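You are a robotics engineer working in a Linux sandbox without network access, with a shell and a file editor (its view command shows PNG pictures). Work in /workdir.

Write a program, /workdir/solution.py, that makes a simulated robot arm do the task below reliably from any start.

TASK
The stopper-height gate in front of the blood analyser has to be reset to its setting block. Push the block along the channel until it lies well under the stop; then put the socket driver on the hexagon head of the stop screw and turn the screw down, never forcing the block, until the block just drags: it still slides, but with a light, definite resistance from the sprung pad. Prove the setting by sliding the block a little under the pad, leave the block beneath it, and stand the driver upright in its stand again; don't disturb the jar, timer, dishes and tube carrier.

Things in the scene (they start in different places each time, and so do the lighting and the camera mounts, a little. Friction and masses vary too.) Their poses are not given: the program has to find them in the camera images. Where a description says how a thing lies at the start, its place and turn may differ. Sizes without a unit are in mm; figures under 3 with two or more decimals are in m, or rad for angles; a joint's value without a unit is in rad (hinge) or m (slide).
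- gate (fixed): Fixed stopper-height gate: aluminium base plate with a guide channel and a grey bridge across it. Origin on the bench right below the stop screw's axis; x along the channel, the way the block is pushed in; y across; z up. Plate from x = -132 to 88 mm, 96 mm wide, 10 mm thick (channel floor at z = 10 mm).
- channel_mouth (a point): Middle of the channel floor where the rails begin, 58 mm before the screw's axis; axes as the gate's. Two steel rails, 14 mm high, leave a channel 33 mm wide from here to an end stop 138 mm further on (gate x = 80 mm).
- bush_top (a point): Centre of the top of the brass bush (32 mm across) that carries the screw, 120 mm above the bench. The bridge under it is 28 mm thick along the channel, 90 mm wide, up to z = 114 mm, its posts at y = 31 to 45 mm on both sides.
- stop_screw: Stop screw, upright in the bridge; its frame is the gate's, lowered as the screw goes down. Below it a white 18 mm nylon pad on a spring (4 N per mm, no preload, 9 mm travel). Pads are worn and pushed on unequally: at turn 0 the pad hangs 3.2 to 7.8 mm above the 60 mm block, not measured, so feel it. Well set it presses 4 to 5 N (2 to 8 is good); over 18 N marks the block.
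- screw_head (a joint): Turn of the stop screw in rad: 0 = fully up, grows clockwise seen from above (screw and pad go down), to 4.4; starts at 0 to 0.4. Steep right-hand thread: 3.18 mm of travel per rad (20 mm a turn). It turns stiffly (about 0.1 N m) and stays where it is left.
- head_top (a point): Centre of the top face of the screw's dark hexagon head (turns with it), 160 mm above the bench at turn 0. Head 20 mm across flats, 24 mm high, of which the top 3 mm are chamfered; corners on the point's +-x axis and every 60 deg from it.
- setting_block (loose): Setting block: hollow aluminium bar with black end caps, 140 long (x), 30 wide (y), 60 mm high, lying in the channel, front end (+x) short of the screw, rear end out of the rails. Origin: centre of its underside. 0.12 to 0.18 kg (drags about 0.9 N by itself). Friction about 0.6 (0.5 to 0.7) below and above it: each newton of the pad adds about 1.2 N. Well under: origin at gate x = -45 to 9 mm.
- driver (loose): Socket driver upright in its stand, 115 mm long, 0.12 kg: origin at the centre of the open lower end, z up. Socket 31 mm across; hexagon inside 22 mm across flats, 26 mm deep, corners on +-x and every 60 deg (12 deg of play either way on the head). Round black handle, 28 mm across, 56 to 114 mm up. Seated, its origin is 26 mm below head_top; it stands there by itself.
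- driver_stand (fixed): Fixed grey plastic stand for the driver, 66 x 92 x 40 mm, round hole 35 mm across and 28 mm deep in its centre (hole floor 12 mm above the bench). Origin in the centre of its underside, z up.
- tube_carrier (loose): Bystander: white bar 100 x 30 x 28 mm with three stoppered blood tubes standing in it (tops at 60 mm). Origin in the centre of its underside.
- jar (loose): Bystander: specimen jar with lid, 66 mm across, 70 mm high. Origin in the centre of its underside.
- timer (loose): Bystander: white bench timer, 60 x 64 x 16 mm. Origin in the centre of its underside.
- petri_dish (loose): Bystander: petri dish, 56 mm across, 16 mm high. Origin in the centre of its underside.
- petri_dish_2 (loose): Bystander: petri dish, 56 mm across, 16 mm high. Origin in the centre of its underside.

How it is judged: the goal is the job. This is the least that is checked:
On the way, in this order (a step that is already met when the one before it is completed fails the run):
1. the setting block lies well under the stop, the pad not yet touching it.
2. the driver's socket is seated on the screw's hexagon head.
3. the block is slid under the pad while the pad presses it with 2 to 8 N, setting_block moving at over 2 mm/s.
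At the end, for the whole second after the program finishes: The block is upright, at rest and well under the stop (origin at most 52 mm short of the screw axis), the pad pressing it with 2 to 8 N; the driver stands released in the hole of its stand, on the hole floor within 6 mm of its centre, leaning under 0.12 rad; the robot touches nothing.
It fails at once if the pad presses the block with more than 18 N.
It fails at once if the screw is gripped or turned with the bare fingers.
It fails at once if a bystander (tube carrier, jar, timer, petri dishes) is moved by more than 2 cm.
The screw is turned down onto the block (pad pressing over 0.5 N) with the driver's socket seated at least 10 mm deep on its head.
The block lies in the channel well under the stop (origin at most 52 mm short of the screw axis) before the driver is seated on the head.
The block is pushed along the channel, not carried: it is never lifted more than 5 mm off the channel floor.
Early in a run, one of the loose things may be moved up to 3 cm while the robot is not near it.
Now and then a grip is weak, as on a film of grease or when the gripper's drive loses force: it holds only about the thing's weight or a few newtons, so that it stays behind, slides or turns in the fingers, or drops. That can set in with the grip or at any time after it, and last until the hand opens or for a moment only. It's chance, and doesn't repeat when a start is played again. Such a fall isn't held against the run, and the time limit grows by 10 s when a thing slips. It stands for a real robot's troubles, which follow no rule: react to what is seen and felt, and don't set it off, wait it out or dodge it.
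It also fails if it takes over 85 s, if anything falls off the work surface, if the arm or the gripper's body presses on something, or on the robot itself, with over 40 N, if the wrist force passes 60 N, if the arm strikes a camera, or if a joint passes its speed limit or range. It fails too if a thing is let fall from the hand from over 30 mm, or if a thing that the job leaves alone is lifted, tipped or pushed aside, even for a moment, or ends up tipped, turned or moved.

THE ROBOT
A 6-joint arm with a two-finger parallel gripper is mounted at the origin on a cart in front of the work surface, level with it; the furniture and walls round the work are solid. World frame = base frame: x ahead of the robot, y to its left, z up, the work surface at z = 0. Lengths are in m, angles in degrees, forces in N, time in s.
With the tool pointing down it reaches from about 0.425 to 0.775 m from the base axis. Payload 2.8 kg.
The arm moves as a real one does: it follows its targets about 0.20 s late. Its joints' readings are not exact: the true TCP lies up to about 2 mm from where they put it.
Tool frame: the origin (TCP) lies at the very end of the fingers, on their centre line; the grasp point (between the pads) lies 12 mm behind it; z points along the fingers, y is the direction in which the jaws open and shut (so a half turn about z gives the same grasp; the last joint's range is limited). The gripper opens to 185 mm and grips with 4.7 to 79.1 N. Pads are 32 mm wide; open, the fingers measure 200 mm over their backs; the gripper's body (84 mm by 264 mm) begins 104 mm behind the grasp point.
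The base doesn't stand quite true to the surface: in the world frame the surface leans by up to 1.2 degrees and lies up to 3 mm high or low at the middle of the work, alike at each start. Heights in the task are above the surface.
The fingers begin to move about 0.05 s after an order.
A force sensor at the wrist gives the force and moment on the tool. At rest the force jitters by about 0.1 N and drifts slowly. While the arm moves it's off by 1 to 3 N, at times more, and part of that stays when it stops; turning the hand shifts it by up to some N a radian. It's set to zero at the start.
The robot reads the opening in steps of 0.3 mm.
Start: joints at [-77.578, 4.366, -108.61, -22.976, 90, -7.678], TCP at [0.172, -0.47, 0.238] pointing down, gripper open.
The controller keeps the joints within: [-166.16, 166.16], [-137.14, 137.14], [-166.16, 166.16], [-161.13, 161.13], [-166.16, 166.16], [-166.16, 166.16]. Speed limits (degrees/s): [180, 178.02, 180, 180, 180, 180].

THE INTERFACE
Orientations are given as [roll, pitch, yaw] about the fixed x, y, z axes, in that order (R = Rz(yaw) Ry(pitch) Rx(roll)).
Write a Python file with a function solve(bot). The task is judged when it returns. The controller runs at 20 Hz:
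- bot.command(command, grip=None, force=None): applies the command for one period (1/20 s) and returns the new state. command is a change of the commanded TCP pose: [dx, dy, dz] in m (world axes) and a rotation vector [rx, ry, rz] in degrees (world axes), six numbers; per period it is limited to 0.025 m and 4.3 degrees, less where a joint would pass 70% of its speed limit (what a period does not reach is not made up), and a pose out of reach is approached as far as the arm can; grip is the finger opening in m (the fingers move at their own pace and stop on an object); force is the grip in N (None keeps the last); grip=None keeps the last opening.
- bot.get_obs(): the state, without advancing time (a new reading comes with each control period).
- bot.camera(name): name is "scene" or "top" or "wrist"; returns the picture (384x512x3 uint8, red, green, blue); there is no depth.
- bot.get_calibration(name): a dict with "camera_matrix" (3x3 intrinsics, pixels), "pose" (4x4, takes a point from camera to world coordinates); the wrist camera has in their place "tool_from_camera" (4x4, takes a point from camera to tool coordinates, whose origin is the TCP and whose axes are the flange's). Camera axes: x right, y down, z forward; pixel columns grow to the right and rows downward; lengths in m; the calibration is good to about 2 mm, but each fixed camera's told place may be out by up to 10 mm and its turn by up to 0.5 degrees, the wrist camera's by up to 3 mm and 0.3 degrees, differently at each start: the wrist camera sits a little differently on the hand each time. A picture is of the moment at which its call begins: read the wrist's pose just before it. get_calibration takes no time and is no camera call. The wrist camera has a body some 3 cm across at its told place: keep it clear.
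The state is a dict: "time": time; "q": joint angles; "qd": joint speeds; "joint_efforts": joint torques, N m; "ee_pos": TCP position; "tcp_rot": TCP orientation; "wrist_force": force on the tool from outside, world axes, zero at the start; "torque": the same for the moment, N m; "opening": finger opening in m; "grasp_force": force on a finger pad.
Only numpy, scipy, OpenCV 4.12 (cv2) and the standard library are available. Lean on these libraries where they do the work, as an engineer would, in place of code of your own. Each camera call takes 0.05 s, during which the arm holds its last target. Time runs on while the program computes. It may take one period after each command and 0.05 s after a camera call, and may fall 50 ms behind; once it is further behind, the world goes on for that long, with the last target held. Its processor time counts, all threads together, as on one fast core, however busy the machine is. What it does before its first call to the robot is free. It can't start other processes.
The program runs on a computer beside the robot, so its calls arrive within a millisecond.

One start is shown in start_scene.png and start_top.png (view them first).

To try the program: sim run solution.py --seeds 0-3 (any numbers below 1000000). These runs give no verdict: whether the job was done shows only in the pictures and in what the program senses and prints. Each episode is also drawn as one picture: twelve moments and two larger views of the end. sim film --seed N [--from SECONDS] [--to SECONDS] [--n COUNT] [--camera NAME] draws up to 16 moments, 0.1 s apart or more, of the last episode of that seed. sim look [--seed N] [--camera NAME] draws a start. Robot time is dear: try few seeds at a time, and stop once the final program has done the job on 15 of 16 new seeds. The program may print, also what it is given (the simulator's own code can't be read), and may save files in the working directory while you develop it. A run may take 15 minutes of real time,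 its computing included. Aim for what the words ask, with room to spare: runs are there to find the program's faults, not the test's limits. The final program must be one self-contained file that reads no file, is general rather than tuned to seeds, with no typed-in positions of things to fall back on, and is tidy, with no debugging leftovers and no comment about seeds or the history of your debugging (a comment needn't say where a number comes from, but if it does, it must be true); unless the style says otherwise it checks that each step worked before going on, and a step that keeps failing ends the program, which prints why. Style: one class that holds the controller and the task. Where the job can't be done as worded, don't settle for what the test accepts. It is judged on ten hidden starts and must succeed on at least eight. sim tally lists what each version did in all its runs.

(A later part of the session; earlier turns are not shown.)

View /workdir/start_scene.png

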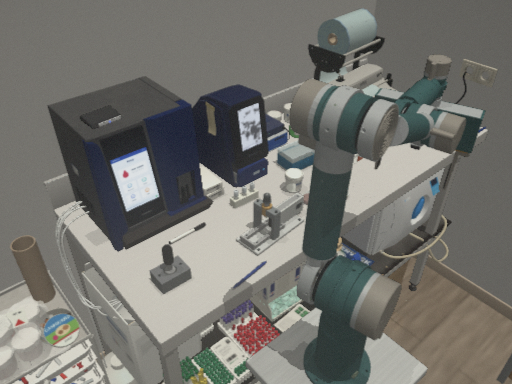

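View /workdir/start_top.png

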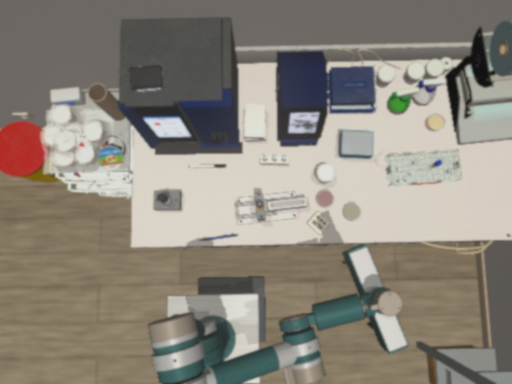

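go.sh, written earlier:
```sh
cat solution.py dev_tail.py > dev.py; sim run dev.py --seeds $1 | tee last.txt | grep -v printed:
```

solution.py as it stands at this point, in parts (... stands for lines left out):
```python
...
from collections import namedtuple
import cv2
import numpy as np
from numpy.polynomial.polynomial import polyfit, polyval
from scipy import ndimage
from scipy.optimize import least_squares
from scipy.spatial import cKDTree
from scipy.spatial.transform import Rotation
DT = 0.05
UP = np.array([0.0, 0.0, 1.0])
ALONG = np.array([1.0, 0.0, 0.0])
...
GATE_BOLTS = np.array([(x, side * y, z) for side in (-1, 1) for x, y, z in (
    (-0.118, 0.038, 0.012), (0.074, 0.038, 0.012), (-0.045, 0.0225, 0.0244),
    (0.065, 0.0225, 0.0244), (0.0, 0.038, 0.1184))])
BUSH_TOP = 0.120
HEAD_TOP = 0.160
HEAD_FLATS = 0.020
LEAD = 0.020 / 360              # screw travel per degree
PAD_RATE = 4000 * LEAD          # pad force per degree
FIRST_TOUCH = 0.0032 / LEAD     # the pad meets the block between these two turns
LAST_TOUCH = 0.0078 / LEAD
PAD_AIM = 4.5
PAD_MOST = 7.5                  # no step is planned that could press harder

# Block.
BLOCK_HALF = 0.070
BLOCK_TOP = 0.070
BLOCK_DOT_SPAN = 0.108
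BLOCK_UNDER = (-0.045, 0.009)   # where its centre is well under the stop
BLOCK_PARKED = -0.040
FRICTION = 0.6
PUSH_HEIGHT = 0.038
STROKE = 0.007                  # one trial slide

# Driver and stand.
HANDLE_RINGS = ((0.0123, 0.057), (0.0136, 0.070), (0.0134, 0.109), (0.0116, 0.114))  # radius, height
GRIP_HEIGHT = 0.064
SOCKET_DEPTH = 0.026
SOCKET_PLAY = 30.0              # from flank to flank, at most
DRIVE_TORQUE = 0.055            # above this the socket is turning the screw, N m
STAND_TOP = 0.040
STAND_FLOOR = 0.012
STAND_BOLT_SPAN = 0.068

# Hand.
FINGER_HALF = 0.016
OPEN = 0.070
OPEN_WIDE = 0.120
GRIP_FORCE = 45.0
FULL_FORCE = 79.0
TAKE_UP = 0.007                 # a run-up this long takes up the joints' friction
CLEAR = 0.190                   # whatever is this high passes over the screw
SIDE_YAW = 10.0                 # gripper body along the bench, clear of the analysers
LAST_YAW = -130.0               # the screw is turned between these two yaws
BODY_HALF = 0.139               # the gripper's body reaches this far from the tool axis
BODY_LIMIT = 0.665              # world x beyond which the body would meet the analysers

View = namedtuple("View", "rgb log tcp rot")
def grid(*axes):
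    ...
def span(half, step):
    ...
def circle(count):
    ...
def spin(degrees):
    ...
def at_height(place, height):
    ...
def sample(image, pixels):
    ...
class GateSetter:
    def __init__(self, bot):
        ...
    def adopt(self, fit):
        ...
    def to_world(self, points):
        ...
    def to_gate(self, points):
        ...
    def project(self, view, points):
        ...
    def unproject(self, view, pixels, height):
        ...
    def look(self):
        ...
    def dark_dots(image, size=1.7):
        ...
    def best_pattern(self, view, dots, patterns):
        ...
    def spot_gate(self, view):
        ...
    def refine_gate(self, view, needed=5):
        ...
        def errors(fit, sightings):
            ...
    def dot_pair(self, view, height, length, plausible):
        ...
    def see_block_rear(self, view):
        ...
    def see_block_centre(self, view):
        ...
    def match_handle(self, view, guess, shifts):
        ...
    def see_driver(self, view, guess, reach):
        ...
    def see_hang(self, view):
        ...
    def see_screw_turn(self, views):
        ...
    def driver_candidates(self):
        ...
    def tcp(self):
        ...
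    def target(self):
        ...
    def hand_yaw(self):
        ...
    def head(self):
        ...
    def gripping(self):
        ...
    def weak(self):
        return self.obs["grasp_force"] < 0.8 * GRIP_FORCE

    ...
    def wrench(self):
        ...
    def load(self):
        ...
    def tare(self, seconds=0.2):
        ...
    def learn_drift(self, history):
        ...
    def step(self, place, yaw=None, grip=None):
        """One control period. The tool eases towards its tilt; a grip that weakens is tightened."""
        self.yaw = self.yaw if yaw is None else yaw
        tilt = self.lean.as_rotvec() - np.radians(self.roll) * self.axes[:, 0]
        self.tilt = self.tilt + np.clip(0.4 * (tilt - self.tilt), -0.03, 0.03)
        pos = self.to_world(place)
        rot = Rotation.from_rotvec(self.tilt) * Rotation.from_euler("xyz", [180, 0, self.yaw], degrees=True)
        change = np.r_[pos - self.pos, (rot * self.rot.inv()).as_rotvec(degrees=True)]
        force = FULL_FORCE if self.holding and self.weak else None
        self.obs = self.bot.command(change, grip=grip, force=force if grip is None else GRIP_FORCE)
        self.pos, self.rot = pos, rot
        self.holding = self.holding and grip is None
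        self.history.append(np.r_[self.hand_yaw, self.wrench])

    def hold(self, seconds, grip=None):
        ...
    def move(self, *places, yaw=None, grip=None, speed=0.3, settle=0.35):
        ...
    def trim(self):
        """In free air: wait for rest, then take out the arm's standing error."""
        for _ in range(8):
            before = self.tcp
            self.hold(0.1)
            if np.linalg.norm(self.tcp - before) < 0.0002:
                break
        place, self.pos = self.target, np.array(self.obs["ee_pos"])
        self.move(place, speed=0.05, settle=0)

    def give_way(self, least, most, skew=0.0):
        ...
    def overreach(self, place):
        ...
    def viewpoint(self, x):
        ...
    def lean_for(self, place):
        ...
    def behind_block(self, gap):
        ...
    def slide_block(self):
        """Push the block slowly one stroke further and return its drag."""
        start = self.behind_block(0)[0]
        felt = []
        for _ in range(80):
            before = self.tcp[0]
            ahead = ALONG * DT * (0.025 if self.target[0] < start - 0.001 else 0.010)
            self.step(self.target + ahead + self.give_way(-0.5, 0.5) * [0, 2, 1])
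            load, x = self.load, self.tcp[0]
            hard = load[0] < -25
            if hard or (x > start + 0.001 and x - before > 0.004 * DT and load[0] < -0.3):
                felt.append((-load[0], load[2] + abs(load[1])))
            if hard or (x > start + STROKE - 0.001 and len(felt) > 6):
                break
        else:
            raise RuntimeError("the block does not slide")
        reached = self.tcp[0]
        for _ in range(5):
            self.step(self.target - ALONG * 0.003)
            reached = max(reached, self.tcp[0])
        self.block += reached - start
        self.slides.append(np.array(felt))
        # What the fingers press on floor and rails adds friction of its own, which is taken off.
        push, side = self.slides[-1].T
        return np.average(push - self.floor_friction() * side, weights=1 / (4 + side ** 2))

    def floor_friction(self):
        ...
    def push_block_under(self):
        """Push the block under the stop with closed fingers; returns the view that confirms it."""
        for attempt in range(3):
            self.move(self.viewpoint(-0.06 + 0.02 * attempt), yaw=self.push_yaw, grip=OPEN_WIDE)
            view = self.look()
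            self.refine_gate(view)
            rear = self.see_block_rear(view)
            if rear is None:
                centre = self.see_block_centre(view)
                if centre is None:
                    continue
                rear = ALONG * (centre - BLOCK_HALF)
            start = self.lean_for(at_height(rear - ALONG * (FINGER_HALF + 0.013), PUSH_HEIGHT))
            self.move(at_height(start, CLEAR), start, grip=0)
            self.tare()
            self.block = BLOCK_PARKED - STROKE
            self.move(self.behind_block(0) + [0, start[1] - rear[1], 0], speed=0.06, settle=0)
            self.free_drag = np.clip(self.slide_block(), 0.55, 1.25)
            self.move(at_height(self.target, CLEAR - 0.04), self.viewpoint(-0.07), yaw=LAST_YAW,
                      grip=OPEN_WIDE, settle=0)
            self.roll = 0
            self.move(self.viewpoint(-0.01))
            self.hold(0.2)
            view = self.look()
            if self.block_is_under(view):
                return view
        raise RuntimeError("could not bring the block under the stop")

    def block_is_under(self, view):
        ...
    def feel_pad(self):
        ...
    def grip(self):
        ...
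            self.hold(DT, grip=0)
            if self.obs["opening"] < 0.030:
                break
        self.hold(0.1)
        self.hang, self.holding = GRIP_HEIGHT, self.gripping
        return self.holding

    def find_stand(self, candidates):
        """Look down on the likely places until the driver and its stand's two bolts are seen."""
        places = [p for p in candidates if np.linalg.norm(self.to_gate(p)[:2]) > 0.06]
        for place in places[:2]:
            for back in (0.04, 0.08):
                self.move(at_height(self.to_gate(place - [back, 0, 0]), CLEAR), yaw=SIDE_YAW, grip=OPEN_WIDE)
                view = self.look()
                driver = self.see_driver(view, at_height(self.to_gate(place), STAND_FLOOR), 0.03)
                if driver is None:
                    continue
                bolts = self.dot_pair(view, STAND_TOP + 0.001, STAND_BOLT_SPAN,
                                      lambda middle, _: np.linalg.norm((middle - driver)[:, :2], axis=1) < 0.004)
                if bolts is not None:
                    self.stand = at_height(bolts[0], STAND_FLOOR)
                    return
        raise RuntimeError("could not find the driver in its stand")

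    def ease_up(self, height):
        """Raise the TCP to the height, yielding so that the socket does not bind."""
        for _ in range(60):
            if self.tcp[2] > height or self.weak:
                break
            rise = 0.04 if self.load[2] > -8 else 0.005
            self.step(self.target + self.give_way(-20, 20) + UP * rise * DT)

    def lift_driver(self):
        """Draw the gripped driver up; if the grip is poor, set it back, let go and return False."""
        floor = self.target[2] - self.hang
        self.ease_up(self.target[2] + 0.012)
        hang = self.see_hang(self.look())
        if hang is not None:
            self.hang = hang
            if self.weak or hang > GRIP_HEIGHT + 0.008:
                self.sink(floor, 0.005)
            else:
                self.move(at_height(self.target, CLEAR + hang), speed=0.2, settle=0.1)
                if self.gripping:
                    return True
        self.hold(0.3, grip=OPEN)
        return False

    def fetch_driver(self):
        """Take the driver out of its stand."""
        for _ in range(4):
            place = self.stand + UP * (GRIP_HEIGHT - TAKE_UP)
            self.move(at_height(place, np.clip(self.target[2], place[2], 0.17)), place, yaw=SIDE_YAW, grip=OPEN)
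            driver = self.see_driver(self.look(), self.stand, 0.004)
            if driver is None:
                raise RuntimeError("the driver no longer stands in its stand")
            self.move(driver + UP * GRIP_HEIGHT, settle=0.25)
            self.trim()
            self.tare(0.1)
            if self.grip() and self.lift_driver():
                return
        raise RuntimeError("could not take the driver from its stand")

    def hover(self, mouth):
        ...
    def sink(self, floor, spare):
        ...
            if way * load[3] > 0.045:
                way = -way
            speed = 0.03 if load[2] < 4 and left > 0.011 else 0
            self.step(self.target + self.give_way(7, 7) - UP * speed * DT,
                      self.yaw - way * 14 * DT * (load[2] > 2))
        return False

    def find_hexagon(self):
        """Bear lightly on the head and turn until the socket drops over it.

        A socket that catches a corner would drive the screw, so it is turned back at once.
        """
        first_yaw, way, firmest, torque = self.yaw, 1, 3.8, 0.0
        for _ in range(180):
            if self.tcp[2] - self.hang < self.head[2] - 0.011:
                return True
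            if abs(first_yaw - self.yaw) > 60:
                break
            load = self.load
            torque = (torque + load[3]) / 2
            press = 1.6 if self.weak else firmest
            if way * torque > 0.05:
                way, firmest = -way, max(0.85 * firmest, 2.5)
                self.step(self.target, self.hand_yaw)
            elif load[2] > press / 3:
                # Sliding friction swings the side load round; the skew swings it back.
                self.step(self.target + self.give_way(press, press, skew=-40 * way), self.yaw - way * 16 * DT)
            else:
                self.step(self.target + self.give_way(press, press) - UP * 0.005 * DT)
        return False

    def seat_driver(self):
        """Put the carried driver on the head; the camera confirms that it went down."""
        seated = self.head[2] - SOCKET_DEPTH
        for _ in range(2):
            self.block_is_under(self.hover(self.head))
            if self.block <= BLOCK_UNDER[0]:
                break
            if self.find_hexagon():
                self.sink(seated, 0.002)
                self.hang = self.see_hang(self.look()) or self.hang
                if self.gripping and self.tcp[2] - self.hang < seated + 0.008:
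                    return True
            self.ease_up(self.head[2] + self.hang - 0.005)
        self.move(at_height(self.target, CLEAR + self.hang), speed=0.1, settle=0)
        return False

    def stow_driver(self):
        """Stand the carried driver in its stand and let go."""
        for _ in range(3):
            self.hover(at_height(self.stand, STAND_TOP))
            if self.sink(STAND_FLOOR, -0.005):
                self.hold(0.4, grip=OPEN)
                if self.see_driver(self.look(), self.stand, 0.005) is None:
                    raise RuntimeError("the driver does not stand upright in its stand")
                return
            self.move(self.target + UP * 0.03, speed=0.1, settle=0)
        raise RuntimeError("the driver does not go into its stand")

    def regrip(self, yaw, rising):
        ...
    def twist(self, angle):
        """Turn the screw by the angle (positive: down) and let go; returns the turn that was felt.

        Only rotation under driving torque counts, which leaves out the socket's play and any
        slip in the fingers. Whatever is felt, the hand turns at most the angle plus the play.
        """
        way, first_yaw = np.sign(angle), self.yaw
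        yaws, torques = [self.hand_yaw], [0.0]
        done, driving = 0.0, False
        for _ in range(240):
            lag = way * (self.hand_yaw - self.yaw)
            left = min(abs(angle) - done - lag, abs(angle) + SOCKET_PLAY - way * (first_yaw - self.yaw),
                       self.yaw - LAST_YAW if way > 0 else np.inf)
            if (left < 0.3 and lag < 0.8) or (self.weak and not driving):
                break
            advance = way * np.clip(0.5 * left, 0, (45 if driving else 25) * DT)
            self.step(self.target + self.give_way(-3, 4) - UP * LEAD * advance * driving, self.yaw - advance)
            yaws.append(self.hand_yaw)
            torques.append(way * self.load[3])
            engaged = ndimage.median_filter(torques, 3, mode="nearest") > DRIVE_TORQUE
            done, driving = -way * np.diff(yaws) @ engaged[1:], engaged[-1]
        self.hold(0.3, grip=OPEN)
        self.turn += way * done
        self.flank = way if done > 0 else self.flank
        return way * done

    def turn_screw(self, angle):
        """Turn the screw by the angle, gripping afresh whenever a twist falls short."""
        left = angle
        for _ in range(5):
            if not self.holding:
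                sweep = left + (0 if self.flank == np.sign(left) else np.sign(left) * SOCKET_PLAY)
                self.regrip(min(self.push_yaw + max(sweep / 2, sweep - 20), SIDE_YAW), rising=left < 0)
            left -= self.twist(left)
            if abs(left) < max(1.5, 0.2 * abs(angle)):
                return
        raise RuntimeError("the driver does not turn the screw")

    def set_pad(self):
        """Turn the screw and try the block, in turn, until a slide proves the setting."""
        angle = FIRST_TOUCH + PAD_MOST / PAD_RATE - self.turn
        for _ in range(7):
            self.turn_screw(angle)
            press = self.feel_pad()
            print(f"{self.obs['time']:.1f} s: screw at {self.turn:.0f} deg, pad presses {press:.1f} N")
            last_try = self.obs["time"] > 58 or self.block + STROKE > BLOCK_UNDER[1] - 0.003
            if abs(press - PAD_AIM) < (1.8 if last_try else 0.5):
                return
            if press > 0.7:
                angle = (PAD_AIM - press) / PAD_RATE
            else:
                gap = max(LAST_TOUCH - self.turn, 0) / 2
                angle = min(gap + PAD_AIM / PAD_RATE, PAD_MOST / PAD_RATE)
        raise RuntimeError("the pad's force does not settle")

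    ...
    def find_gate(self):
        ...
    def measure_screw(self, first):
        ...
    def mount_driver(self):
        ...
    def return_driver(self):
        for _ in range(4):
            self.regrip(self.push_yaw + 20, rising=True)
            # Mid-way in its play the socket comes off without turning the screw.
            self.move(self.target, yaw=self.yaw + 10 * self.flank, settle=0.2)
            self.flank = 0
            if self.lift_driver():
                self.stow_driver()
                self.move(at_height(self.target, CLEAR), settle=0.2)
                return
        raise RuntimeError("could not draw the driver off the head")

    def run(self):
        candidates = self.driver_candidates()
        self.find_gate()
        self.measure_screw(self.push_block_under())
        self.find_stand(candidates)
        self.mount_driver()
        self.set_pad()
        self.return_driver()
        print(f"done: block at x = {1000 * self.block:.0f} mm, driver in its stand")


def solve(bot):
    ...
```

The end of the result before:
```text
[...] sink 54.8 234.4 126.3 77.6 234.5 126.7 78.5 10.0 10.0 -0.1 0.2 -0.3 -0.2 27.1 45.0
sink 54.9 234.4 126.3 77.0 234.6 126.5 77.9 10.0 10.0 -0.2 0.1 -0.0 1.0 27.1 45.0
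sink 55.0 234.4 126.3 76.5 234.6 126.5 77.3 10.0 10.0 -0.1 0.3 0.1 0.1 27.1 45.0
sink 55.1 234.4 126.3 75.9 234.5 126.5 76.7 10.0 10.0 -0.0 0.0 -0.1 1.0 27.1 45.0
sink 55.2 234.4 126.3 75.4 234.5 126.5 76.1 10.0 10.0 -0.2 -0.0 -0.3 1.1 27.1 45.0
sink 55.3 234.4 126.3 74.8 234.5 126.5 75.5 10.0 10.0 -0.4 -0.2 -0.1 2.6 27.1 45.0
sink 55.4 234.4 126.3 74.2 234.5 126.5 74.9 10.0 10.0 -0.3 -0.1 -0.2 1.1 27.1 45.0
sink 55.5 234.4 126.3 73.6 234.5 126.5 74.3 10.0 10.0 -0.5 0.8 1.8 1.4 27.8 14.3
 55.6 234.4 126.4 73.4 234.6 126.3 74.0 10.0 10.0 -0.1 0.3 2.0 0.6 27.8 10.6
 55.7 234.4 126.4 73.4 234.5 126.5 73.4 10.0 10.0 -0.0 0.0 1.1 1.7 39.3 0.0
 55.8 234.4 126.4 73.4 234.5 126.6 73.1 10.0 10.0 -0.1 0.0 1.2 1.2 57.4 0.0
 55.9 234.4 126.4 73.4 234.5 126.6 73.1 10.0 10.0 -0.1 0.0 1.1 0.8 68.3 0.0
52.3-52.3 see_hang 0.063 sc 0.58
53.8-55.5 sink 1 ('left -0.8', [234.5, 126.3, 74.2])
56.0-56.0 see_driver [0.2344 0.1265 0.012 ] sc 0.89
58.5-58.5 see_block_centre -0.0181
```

```bash
cd /workdir; python3 - <<'E'
s=open('solution.py').read()
def R(a,b):
    global s
    assert s.count(a)==1,a
    s=s.replace(a,b)
def F(name,nxt,new):
    global s
    i=s.index('    def '+name+'(');j=s.index(nxt,i+10);s=s[:i]+new.lstrip('\n')+'\n'+s[j:]
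F('find_hexagon','    def seat_driver','''
    def find_hexagon(self):
        """Bear lightly on the head and turn until the socket drops over it.

        A socket that wedges on the corners would drive the screw. It is then just outside its
        play, so it is lifted off and turned a little, first back, the next time forward.
        """
        first_yaw, jump, torque = self.yaw, 16, 0.0
        for _ in range(170):
            if self.tcp[2] - self.hang < self.head[2] - 0.011:
                return True
            if first_yaw - self.yaw > 55:
                break
            load = self.load
            torque = (torque + load[3]) / 2
            press = 1.6 if self.weak else 3.8
            if torque > DRIVE_TORQUE:
                self.step(self.target, self.hand_yaw)
                self.ease_up(self.head[2] + self.hang - 0.003)
                self.move(self.head + UP * (self.hang + 0.004), yaw=self.yaw + jump, settle=0.2)
                jump, torque = -jump, 0.0
            elif load[2] > press / 3:
                # Sliding friction swings the side load round; the skew swings it back.
                self.step(self.target + self.give_way(press, press, skew=-40), self.yaw - 16 * DT)
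            else:
                self.step(self.target + self.give_way(press, press) - UP * 0.005 * DT)
        return False
''')
R("FULL_FORCE = 79.0\n","")
R("        force = FULL_FORCE if self.holding and self.weak else None\n","")
R("force=force if grip is None else GRIP_FORCE","force=GRIP_FORCE")
R("One control period. The tool eases towards its tilt; a grip that weakens is tightened.","One control period, in which the tool eases towards the bench's lean plus its own roll.")
R("PAD_MOST = 7.5","PAD_MOST = 7.8")
open('solution.py','w').write(s)
E
sed -i 's/CHECK=1/CHECK=0/' dev_tail.py
sh go.sh 11,13,100,101,102,103 "hexagon|None|refine_gate 0|lift_driver 0|sink 0" | grep -v drawn
```

```text
seed 11: ran (53.55 s)
  peaks (forces smoothed over 0.04 s; joint_speed as a share of its limit): {'wrist_N': 13.85, 'joint_speed': 0.42}
    log 0324
    34.4 s: screw at 92 deg, pad presses 0.2 N
    41.9 s: screw at 126 deg, pad presses 4.3 N
    done: block at x = -25 mm, driver in its stand
seed 13: ran (74.05 s)
  peaks (forces smoothed over 0.04 s; joint_speed as a share of its limit): {'wrist_N': 11.36, 'joint_speed': 0.42}
    log 4266
    33.5 s: screw at 92 deg, pad presses -0.2 N
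    48.3 s: screw at 126 deg, pad presses -0.0 N
    55.4 s: screw at 153 deg, pad presses -0.2 N
    62.4 s: screw at 172 deg, pad presses 3.8 N
    done: block at x = -11 mm, driver in its stand
seed 100: ran (44.3 s)
  peaks (forces smoothed over 0.04 s; joint_speed as a share of its limit): {'wrist_N': 5.96, 'joint_speed': 0.42}
    log 2887
    32.6 s: screw at 92 deg, pad presses 4.8 N
    done: block at x = -31 mm, driver in its stand
seed 101: ran (51.45 s)
  peaks (forces smoothed over 0.04 s; joint_speed as a share of its limit): {'wrist_N': 10.58, 'joint_speed': 0.45}
    log 8043
    33.0 s: screw at 92 deg, pad presses 3.5 N
    39.8 s: screw at 96 deg, pad presses 4.3 N
    done: block at x = -24 mm, driver in its stand
seed 102: ran (49.35 s)
  peaks (forces smoothed over 0.04 s; joint_speed as a share of its limit): {'wrist_N': 10.36, 'joint_speed': 0.42}
    log 6675
    30.8 s: screw at 92 deg, pad presses 2.8 N
    37.8 s: screw at 99 deg, pad presses 4.1 N
    done: block at x = -24 mm, driver in its stand
seed 103: ran (76.35 s)
  peaks (forces smoothed over 0.04 s; joint_speed as a share of its limit): {'wrist_N': 11.21, 'joint_speed': 0.46}
    log 0040
    33.8 s: screw at 92 deg, pad presses -0.1 N
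    41.2 s: screw at 126 deg, pad presses 7.1 N
    51.5 s: screw at 115 deg, pad presses 5.3 N
    58.0 s: screw at 112 deg, pad presses 5.2 N
    64.5 s: screw at 110 deg, pad presses 4.9 N
    done: block at x = -3 mm, driver in its stand
6 run
== 0324
20.7-25.4 find_hexagon 1 yaw 20
:3 slid:1 :4 lift:5 :3 find:11 sink:15 twis:2 :3 slid:3 :2 twis:2 :3 slid:11 :3 lift:3 :3 sink:4 :7
== 4266
21.5-26.2 find_hexagon 1 yaw 22
:3 slid:1 :5 lift:6 :2 find:12 sink:1 twis:3 :3 slid:2 :3 twis:0 :1 twis:1 :1 twis:2 :1 twis:1 :3 slid:2 :3 twis:2 :2 slid:2 :3 twis:2 :3 slid:6 :3 lift:3 :3 sink:6 :9
WEAK twist 36.2-36.2 [25, 9]
WEAK twist 38.0-38.0 [25, 8]
WEAK twist 39.8-41.7 [42, 39, 39, 39, 38, 38, 38, 38, 38, 38]
== 2887
21.5-24.6 find_hexagon 1 yaw -10
:3 slid:1 :4 lift:2 :3 find:4 sink:1 twis:4 :3 slid:6 :3 lift:3 :3 sink:4 :6
== 8043
20.6-25.6 find_hexagon 1 yaw 19
:3 slid:1 :5 lift:3 :3 find:10 sink:1 twis:3 :4 slid:10 :3 twis:4 :2 slid:11 :3 lift:2 :3 sink:3 :5
== 6675
20.5-22.9 find_hexagon 1 yaw 2
:3 slid:1 :3 lift:4 :3 find:3 sink:2 twis:4 :3 slid:8 :3 twis:2 :2 slid:10 :2 lift:2 :3 sink:4 :6
== 0040
21.6-26.6 find_hexagon 1 yaw 19
:3 slid:1 :3 lift:3 :3 find:11 sink:1 twis:3 :3 slid:1 :3 twis:2 :2 slid:9 :3 twis:2 :1 twis:2 :2 slid:6 :3 twis:3 :2 slid:7 :3 twis:2 :2 slid:6 :3 lift:3 :4 sink:4 :6
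WEAK twist 45.1-45.2 [28, 19]
```

```bash
cd /workdir; python3 - <<'E'
s=open('solution.py').read()
def R(a,b):
    global s
    assert s.count(a)==1,a
    s=s.replace(a,b)
R("0.8 * GRIP_FORCE","0.93 * GRIP_FORCE")
R("or (self.weak and not driving):","or self.weak:")
R("done, driving = -way * np.diff(yaws) @ engaged[1:], engaged[-1]","done, driving = max(-way * np.diff(yaws) @ engaged[1:] - WIND_UP, 0), engaged[-1]")
R("DRIVE_TORQUE = 0.055 ","WIND_UP = 1.0                   # the hand turns this far under torque before the screw follows\nDRIVE_TORQUE = 0.055 ")
R("""        for _ in range(5):
            if not self.holding""","""        for _ in range(8):
            if not self.holding""")
R('self.obs["time"] > 58','self.obs["time"] > 56')
R("FINGER_HALF + 0.013","FINGER_HALF + 0.011")
R("""                if self.gripping and self.tcp[2] - self.hang < seated + 0.008:
""","""                # A weak grip cannot press the socket home; it settles by its own weight when let go.
                if self.gripping and self.tcp[2] - self.hang < seated + (0.015 if self.weak else 0.008):
""")
R("    def find_stand(",'''    def release(self):
        if self.weak:
            print(f"{self.obs['time']:.1f} s: the grip on the driver went weak")
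        self.hold(0.3, grip=OPEN)

    def find_stand(''')
R("        self.hold(0.3, grip=OPEN)\n        return False","        self.release()\n        return False")
R("        self.hold(0.3, grip=OPEN)\n        self.turn","        self.release()\n        self.turn")
R("self.hold(0.4, grip=OPEN)","self.release()")
R('''        """Take the driver out of its stand."""
        for _ in range(4):''','''        """Take the driver out of its stand."""
        for _ in range(5):''')
R('''        for _ in range(4):
            self.regrip''','''        for _ in range(5):
            self.regrip''')
R("""        self.mount_driver()
        self.set_pad()
""","""        self.mount_driver()
        self.set_pad()
""")
open('solution.py','w').write(s)
E
sed -n '/# ---- motion/,$p' solution.py; sim run solution.py --seeds 200-205 | grep -v printed:
```

```text
    # ---- motion

    def step(self, place, yaw=None, grip=None):
        """One control period, in which the tool eases towards the bench's lean plus its own roll."""
        self.yaw = self.yaw if yaw is None else yaw
        tilt = self.lean.as_rotvec() - np.radians(self.roll) * self.axes[:, 0]
        self.tilt = self.tilt + np.clip(0.4 * (tilt - self.tilt), -0.03, 0.03)
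        pos = self.to_world(place)
        rot = Rotation.from_rotvec(self.tilt) * Rotation.from_euler("xyz", [180, 0, self.yaw], degrees=True)
        change = np.r_[pos - self.pos, (rot * self.rot.inv()).as_rotvec(degrees=True)]
        self.obs = self.bot.command(change, grip=grip, force=GRIP_FORCE)
        self.pos, self.rot = pos, rot
        self.holding = self.holding and grip is None
        self.history.append(np.r_[self.hand_yaw, self.wrench])

    def hold(self, seconds, grip=None):
        """Keep the target; returns the mean wrench."""
        readings = []
        for _ in range(round(seconds / DT)):
            self.step(self.target, grip=grip)
            readings.append(self.wrench)
        return np.mean(readings, 0)

    def move(self, *places, yaw=None, grip=None, speed=0.3, settle=0.35):
        """Pass through the places with rounded corners, stopping on a collision."""
        yaw = self.yaw if yaw is None else yaw
        places = np.array([self.target, *places])
        run = np.r_[0, np.cumsum(np.linalg.norm(np.diff(places, axis=0), axis=1) + 1e-9)]
        count = int(np.ceil(max(run[-1] / speed, abs(yaw - self.yaw) / 75) / DT))
        share = np.linspace(0, 1, count + 1)
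        path = np.c_[np.array([np.interp(share * run[-1], run, c) for c in places.T]).T,
                     self.yaw + share * (yaw - self.yaw)]
        path = ndimage.uniform_filter1d(np.pad(path, ((2, 2), (0, 0)), "edge"), 5, axis=0, mode="nearest")
        start = self.wrench
        for point in path[1:]:
            self.step(point[:3], point[3], grip)
            if np.linalg.norm((self.wrench - start)[:3]) > 30:
                raise RuntimeError("the hand ran into something")
        if settle:
            self.hold(settle)

    def trim(self):
        """In free air: wait for rest, then take out the arm's standing error."""
        for _ in range(8):
            before = self.tcp
            self.hold(0.1)
            if np.linalg.norm(self.tcp - before) < 0.0002:
                break
        place, self.pos = self.target, np.array(self.obs["ee_pos"])
        self.move(place, speed=0.05, settle=0)

    def give_way(self, least, most, skew=0.0):
        """A small step that yields to side loads and brings the downward force between the bounds."""
        load = self.load
        side = spin(skew).apply(at_height(load, 0))
        side *= max(0, 1 - 0.7 / (np.linalg.norm(side) + 1e-9))
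        excess = load[2] - np.clip(load[2], least, most)
        return np.clip(0.00002 * side + 0.00004 * excess * UP, -0.0005, 0.0005)

    def overreach(self, place):
        """How far the upright hand's body could pass its limit with the TCP at this place."""
        return max(self.to_world(place)[0] + BODY_HALF - BODY_LIMIT, 0)

    def viewpoint(self, x):
        """A place above the channel, drawn towards the robot until the hand can turn freely."""
        place = np.array([x, 0, CLEAR])
        return place - self.overreach(place) * self.axes[0]

    def lean_for(self, place):
        """Lean the hand so that its body keeps its limit; returns the place that centres the fingers' edge."""
        self.roll = min(np.degrees(self.overreach(place) / 0.135), 24)
        return place - [0, np.tan(np.radians(self.roll)) * (BLOCK_TOP - PUSH_HEIGHT) / 2, 0]

    # ---- the block

    def behind_block(self, gap):
        return np.array([self.block - BLOCK_HALF - FINGER_HALF - gap, 0, PUSH_HEIGHT])

    def slide_block(self):
        """Push the block slowly one stroke further and return its drag."""
        start = self.behind_block(0)[0]
        felt = []
        for _ in range(80):
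            before = self.tcp[0]
            ahead = ALONG * DT * (0.025 if self.target[0] < start - 0.001 else 0.010)
            self.step(self.target + ahead + self.give_way(-0.5, 0.5) * [0, 2, 1])
            load, x = self.load, self.tcp[0]
            hard = load[0] < -25
            if hard or (x > start + 0.001 and x - before > 0.004 * DT and load[0] < -0.3):
                felt.append((-load[0], load[2] + abs(load[1])))
            if hard or (x > start + STROKE - 0.001 and len(felt) > 6):
                break
        else:
            raise RuntimeError("the block does not slide")
        reached = self.tcp[0]
        for _ in range(5):
            self.step(self.target - ALONG * 0.003)
            reached = max(reached, self.tcp[0])
        self.block += reached - start
        self.slides.append(np.array(felt))
        # What the fingers press on floor and rails adds friction of its own, which is taken off.
        push, side = self.slides[-1].T
        return np.average(push - self.floor_friction() * side, weights=1 / (4 + side ** 2))

    def floor_friction(self):
        """The slope of push over side load in all slides so far, drawn towards the nominal value."""
        push, side = np.vstack([felt - felt.mean(0) for felt in self.slides]).T
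        return np.clip((push @ side + 20 * FRICTION) / (side @ side + 20), 0.5, 0.7)

    def push_block_under(self):
        """Push the block under the stop with closed fingers; returns the view that confirms it."""
        for attempt in range(3):
            self.move(self.viewpoint(-0.06 + 0.02 * attempt), yaw=self.push_yaw, grip=OPEN_WIDE)
            view = self.look()
            self.refine_gate(view)
            rear = self.see_block_rear(view)
            if rear is None:
                centre = self.see_block_centre(view)
                if centre is None:
                    continue
                rear = ALONG * (centre - BLOCK_HALF)
            start = self.lean_for(at_height(rear - ALONG * (FINGER_HALF + 0.011), PUSH_HEIGHT))
            self.move(at_height(start, CLEAR), start, grip=0)
            self.tare()
            self.block = BLOCK_PARKED - STROKE
            self.move(self.behind_block(0) + [0, start[1] - rear[1], 0], speed=0.06, settle=0)
            self.free_drag = np.clip(self.slide_block(), 0.55, 1.25)
            self.move(at_height(self.target, CLEAR - 0.04), self.viewpoint(-0.07), yaw=LAST_YAW,
                      grip=OPEN_WIDE, settle=0)
            self.roll = 0
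            self.move(self.viewpoint(-0.01))
            self.hold(0.2)
            view = self.look()
            if self.block_is_under(view):
                return view
        raise RuntimeError("could not bring the block under the stop")

    def block_is_under(self, view):
        seen = self.see_block_centre(view)
        if seen is not None and abs(seen - self.block) > 0.005:
            self.block = seen
        return seen is not None and BLOCK_UNDER[0] < seen < BLOCK_UNDER[1]

    def feel_pad(self):
        """From round the released driver, go down and slide the block; returns the pad's force."""
        if self.block + STROKE > BLOCK_UNDER[1] - 0.001:
            raise RuntimeError("no room is left in the channel to try the block again")
        exit_yaw = np.clip(self.yaw, self.push_yaw - 20, self.push_yaw + 20)
        if exit_yaw != self.yaw:
            self.move(self.target, yaw=exit_yaw, settle=0)
        start = self.lean_for(self.behind_block(0.006))
        corner = at_height(start - ALONG * 0.008, self.target[2])
        self.move(at_height(-0.07 * ALONG, corner[2]), yaw=self.push_yaw, settle=0)
        self.move(corner - UP * 0.06, start, grip=0, settle=0.45)
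        self.tare()
        return (self.slide_block() - self.free_drag) / (self.floor_friction() + FRICTION)

    # ---- the driver

    def grip(self):
        for _ in range(16):
            self.hold(DT, grip=0)
            if self.obs["opening"] < 0.030:
                break
        self.hold(0.1)
        self.hang, self.holding = GRIP_HEIGHT, self.gripping
        return self.holding

    def release(self):
        if self.weak:
            print(f"{self.obs['time']:.1f} s: the grip on the driver went weak")
        self.hold(0.3, grip=OPEN)

    def find_stand(self, candidates):
        """Look down on the likely places until the driver and its stand's two bolts are seen."""
        places = [p for p in candidates if np.linalg.norm(self.to_gate(p)[:2]) > 0.06]
        for place in places[:2]:
            for back in (0.04, 0.08):
                self.move(at_height(self.to_gate(place - [back, 0, 0]), CLEAR), yaw=SIDE_YAW, grip=OPEN_WIDE)
                view = self.look()
                driver = self.see_driver(view, at_height(self.to_gate(place), STAND_FLOOR), 0.03)
                if driver is None:
                    continue
                bolts = self.dot_pair(view, STAND_TOP + 0.001, STAND_BOLT_SPAN,
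                                      lambda middle, _: np.linalg.norm((middle - driver)[:, :2], axis=1) < 0.004)
                if bolts is not None:
                    self.stand = at_height(bolts[0], STAND_FLOOR)
                    return
        raise RuntimeError("could not find the driver in its stand")

    def ease_up(self, height):
        """Raise the TCP to the height, yielding so that the socket does not bind."""
        for _ in range(60):
            if self.tcp[2] > height or self.weak:
                break
            rise = 0.04 if self.load[2] > -8 else 0.005
            self.step(self.target + self.give_way(-20, 20) + UP * rise * DT)

    def lift_driver(self):
        """Draw the gripped driver up; if the grip is poor, set it back, let go and return False."""
        floor = self.target[2] - self.hang
        self.ease_up(self.target[2] + 0.012)
        hang = self.see_hang(self.look())
        if hang is not None:
            self.hang = hang
            if self.weak or hang > GRIP_HEIGHT + 0.008:
                self.sink(floor, 0.005)
            else:
                self.move(at_height(self.target, CLEAR + hang), speed=0.2, settle=0.1)
                if self.gripping:
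                    return True
        self.release()
        return False

    def fetch_driver(self):
        """Take the driver out of its stand."""
        for _ in range(5):
            place = self.stand + UP * (GRIP_HEIGHT - TAKE_UP)
            self.move(at_height(place, np.clip(self.target[2], place[2], 0.17)), place, yaw=SIDE_YAW, grip=OPEN)
            driver = self.see_driver(self.look(), self.stand, 0.004)
            if driver is None:
                raise RuntimeError("the driver no longer stands in its stand")
            self.move(driver + UP * GRIP_HEIGHT, settle=0.25)
            self.trim()
            self.tare(0.1)
            if self.grip() and self.lift_driver():
                return
        raise RuntimeError("could not take the driver from its stand")

    def hover(self, mouth):
        """Bring the socket just above an opening, allowing for any slide in the fingers."""
        self.move(at_height(mouth, self.target[2]), mouth + UP * (self.hang + 0.025), yaw=SIDE_YAW, settle=0.2)
        view = self.look()
        self.hang = self.see_hang(view)
        if self.hang is None:
            raise RuntimeError("the driver fell from the hand")
        self.move(mouth + UP * (self.hang + 0.003), speed=0.08, settle=0.15)
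        self.trim()
        self.tare()
        return view

    def sink(self, floor, spare):
        """Lower the entered socket until it meets the floor or is only the spare height above it.

        While it binds it is turned, each way until that meets resistance.
        """
        way = 1
        for _ in range(90):
            load, left = self.load, self.tcp[2] - self.hang - floor
            if (left < 0.005 and load[2] > 2) or left < spare:
                return True
            if way * load[3] > 0.045:
                way = -way
            speed = 0.03 if load[2] < 4 and left > 0.011 else 0
            self.step(self.target + self.give_way(7, 7) - UP * speed * DT,
                      self.yaw - way * 14 * DT * (load[2] > 2))
        return False

    def find_hexagon(self):
        """Bear lightly on the head and turn until the socket drops over it.

        A socket that wedges on the corners would drive the screw. It is then just outside its
        play, so it is lifted off and turned a little, first back, the next time forward.
        """
        first_yaw, jump, torque = self.yaw, 16, 0.0
        for _ in range(170):
            if self.tcp[2] - self.hang < self.head[2] - 0.011:
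                return True
            if first_yaw - self.yaw > 55:
                break
            load = self.load
            torque = (torque + load[3]) / 2
            press = 1.6 if self.weak else 3.8
            if torque > DRIVE_TORQUE:
                self.step(self.target, self.hand_yaw)
                self.ease_up(self.head[2] + self.hang - 0.003)
                self.move(self.head + UP * (self.hang + 0.004), yaw=self.yaw + jump, settle=0.2)
                jump, torque = -jump, 0.0
            elif load[2] > press / 3:
                # Sliding friction swings the side load round; the skew swings it back.
                self.step(self.target + self.give_way(press, press, skew=-40), self.yaw - 16 * DT)
            else:
                self.step(self.target + self.give_way(press, press) - UP * 0.005 * DT)
        return False

    def seat_driver(self):
        """Put the carried driver on the head; the camera confirms that it went down."""
        seated = self.head[2] - SOCKET_DEPTH
        for _ in range(2):
            self.block_is_under(self.hover(self.head))
            if self.block <= BLOCK_UNDER[0]:
                break
            if self.find_hexagon():
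                self.sink(seated, 0.002)
                self.hang = self.see_hang(self.look()) or self.hang
                # A weak grip cannot press the socket home; it settles by its own weight when let go.
                if self.gripping and self.tcp[2] - self.hang < seated + (0.015 if self.weak else 0.008):
                    return True
            self.ease_up(self.head[2] + self.hang - 0.005)
        self.move(at_height(self.target, CLEAR + self.hang), speed=0.1, settle=0)
        return False

    def stow_driver(self):
        """Stand the carried driver in its stand and let go."""
        for _ in range(3):
            self.hover(at_height(self.stand, STAND_TOP))
            if self.sink(STAND_FLOOR, -0.005):
                self.release()
                if self.see_driver(self.look(), self.stand, 0.005) is None:
                    raise RuntimeError("the driver does not stand upright in its stand")
                return
            self.move(self.target + UP * 0.03, speed=0.1, settle=0)
        raise RuntimeError("the driver does not go into its stand")

    def regrip(self, yaw, rising):
        """Grip the driver that stands on the screw, arriving in the direction the hand will go on in."""
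        place = self.head + UP * (GRIP_HEIGHT - SOCKET_DEPTH)
        before = place + UP * (-TAKE_UP if rising else TAKE_UP)
        if self.target[0] < -0.04:
            route = [at_height(self.target, before[2]), before]
            entry_yaw = np.clip(yaw, self.push_yaw - 20, self.push_yaw + 20)
            if self.roll:
                self.move(route.pop(0), before - ALONG * 0.06, yaw=entry_yaw, grip=OPEN, settle=0)
                self.roll = 0
            self.move(*route, yaw=entry_yaw, grip=OPEN, settle=0)
        self.move(before, yaw=yaw, grip=OPEN, settle=0)
        self.move(place, settle=0.25)
        self.tare(0.25)
        if not self.grip():
            raise RuntimeError("the driver no longer stands on the screw")

    # ---- the screw

    def twist(self, angle):
        """Turn the screw by the angle (positive: down) and let go; returns the turn that was felt.

        Only rotation under driving torque counts, which leaves out the socket's play and any
        slip in the fingers. Whatever is felt, the hand turns at most the angle plus the play.
        """
        way, first_yaw = np.sign(angle), self.yaw
        yaws, torques = [self.hand_yaw], [0.0]
        done, driving = 0.0, False
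        for _ in range(240):
            lag = way * (self.hand_yaw - self.yaw)
            left = min(abs(angle) - done - lag, abs(angle) + SOCKET_PLAY - way * (first_yaw - self.yaw),
                       self.yaw - LAST_YAW if way > 0 else np.inf)
            if (left < 0.3 and lag < 0.8) or self.weak:
                break
            advance = way * np.clip(0.5 * left, 0, (45 if driving else 25) * DT)
            self.step(self.target + self.give_way(-3, 4) - UP * LEAD * advance * driving, self.yaw - advance)
            yaws.append(self.hand_yaw)
            torques.append(way * self.load[3])
            engaged = ndimage.median_filter(torques, 3, mode="nearest") > DRIVE_TORQUE
            done, driving = max(-way * np.diff(yaws) @ engaged[1:] - WIND_UP, 0), engaged[-1]
        self.release()
        self.turn += way * done
        self.flank = way if done > 0 else self.flank
        return way * done

    def turn_screw(self, angle):
        """Turn the screw by the angle, gripping afresh whenever a twist falls short."""
        left = angle
        for _ in range(8):
            if not self.holding:
                sweep = left + (0 if self.flank == np.sign(left) else np.sign(left) * SOCKET_PLAY)
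                self.regrip(min(self.push_yaw + max(sweep / 2, sweep - 20), SIDE_YAW), rising=left < 0)
            left -= self.twist(left)
            if abs(left) < max(1.5, 0.2 * abs(angle)):
                return
        raise RuntimeError("the driver does not turn the screw")

    def set_pad(self):
        """Turn the screw and try the block, in turn, until a slide proves the setting."""
        angle = FIRST_TOUCH + PAD_MOST / PAD_RATE - self.turn
        for _ in range(7):
            self.turn_screw(angle)
            press = self.feel_pad()
            print(f"{self.obs['time']:.1f} s: screw at {self.turn:.0f} deg, pad presses {press:.1f} N")
            last_try = self.obs["time"] > 56 or self.block + STROKE > BLOCK_UNDER[1] - 0.003
            if abs(press - PAD_AIM) < (1.8 if last_try else 0.5):
                return
            if press > 0.7:
                angle = (PAD_AIM - press) / PAD_RATE
            else:
                gap = max(LAST_TOUCH - self.turn, 0) / 2
                angle = min(gap + PAD_AIM / PAD_RATE, PAD_MOST / PAD_RATE)
        raise RuntimeError("the pad's force does not settle")

    # ---- the task

    def find_gate(self):
        """Sweep the wrist camera along the near edge of the arm's reach."""
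        self.move(spin(-35).apply([0.47, 0, 0.24]), speed=0.38, settle=0)
        for bearing in (-6, 6, -18, 16, -30):
            self.move(spin(bearing).apply([0.46, 0, 0.24]), yaw=-90, speed=0.38)
            if self.spot_gate(self.look()):
                return
        raise RuntimeError("could not find the gate")

    def measure_screw(self, first):
        """Turn the hand for another view, which tells the screw's place from the camera's own error."""
        self.refine_gate(first)
        mark = len(self.history) - 4
        for x in (0, -0.025, 0.025):
            self.move(self.viewpoint(x), yaw=SIDE_YAW, settle=0.55)
            second = self.look()
            if self.refine_gate(second):
                self.learn_drift(self.history[mark:])
                self.tare()
                self.turn = self.see_screw_turn([view for view, _, _ in self.sightings])
                self.block = self.see_block_centre(first) or self.block
                return
        raise RuntimeError("could not see the gate from the side")

    def mount_driver(self):
        for _ in range(3):
            self.fetch_driver()
            if self.seat_driver():
                return
            self.stow_driver()
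            if self.block <= BLOCK_UNDER[0]:
                self.move(at_height(self.target, CLEAR), settle=0)
                self.push_block_under()
        raise RuntimeError("the socket does not go onto the head")

    def return_driver(self):
        for _ in range(5):
            self.regrip(self.push_yaw + 20, rising=True)
            # Mid-way in its play the socket comes off without turning the screw.
            self.move(self.target, yaw=self.yaw + 10 * self.flank, settle=0.2)
            self.flank = 0
            if self.lift_driver():
                self.stow_driver()
                self.move(at_height(self.target, CLEAR), settle=0.2)
                return
        raise RuntimeError("could not draw the driver off the head")

    def run(self):
        candidates = self.driver_candidates()
        self.find_gate()
        self.measure_screw(self.push_block_under())
        self.find_stand(candidates)
        self.mount_driver()
        self.set_pad()
        self.return_driver()
        print(f"done: block at x = {1000 * self.block:.0f} mm, driver in its stand")


def solve(bot):
    try:
        GateSetter(bot).run()
    except RuntimeError as problem:
        print(f"stopped: {problem}")
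seed 200: ran (55.25 s)
  peaks (forces smoothed over 0.04 s; joint_speed as a share of its limit): {'wrist_N': 6.66, 'joint_speed': 0.42}
    33.6 s: screw at 92 deg, pad presses 0.8 N
    40.8 s: screw at 108 deg, pad presses 4.4 N
    44.0 s: the grip on the driver went weak
    done: block at x = -25 mm, driver in its stand
seed 201: ran (64.7 s)
  peaks (forces smoothed over 0.04 s; joint_speed as a share of its limit): {'wrist_N': 9.63, 'joint_speed': 0.42}
    16.5 s: the grip on the driver went weak
    19.4 s: the grip on the driver went weak
    35.4 s: screw at 92 deg, pad presses -0.2 N
    43.0 s: screw at 126 deg, pad presses -0.1 N
    50.6 s: screw at 153 deg, pad presses 4.3 N
    54.0 s: the grip on the driver went weak
    done: block at x = -19 mm, driver in its stand
seed 202: ran (56.0 s)
  peaks (forces smoothed over 0.04 s; joint_speed as a share of its limit): {'wrist_N': 9.63, 'joint_speed': 0.46}
    29.8 s: screw at 92 deg, pad presses -0.0 N
    37.1 s: screw at 127 deg, pad presses -0.1 N
    44.5 s: screw at 153 deg, pad presses 5.0 N
    done: block at x = -19 mm, driver in its stand
seed 203: ran (68.8 s)
  peaks (forces smoothed over 0.04 s; joint_speed as a share of its limit): {'wrist_N': 13.2, 'joint_speed': 0.42}
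    34.0 s: screw at 92 deg, pad presses 0.2 N
    41.4 s: screw at 127 deg, pad presses 0.2 N
    48.9 s: screw at 153 deg, pad presses 6.6 N
    57.1 s: screw at 144 deg, pad presses 4.4 N
    done: block at x = -9 mm, driver in its stand
seed 204: ran (61.9 s)
  peaks (forces smoothed over 0.04 s; joint_speed as a share of its limit): {'wrist_N': 11.49, 'joint_speed': 0.42}
    25.7 s: the grip on the driver went weak
    34.0 s: screw at 92 deg, pad presses -0.0 N
    36.6 s: the grip on the driver went weak
    43.1 s: screw at 127 deg, pad presses 1.4 N
    50.2 s: screw at 140 deg, pad presses 4.5 N
    done: block at x = -16 mm, driver in its stand
seed 205: ran (57.1 s)
  peaks (forces smoothed over 0.04 s; joint_speed as a share of its limit): {'wrist_N': 12.43, 'joint_speed': 0.43}
    30.5 s: screw at 92 deg, pad presses 0.1 N
    37.9 s: screw at 126 deg, pad presses -0.1 N
    45.4 s: screw at 153 deg, pad presses 4.8 N
    done: block at x = -18 mm, driver in its stand
seed 200 drawn, picture: /workdir/pics/film_29_200.png
seed 201 drawn, picture: /workdir/pics/film_29_201.png
seed 202 drawn, picture: /workdir/pics/film_29_202.png
seed 203 drawn, picture: /workdir/pics/film_29_203.png
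seed 204 drawn, picture: /workdir/pics/film_29_204.png
seed 205 drawn, picture: /workdir/pics/film_29_205.png
6 run
```

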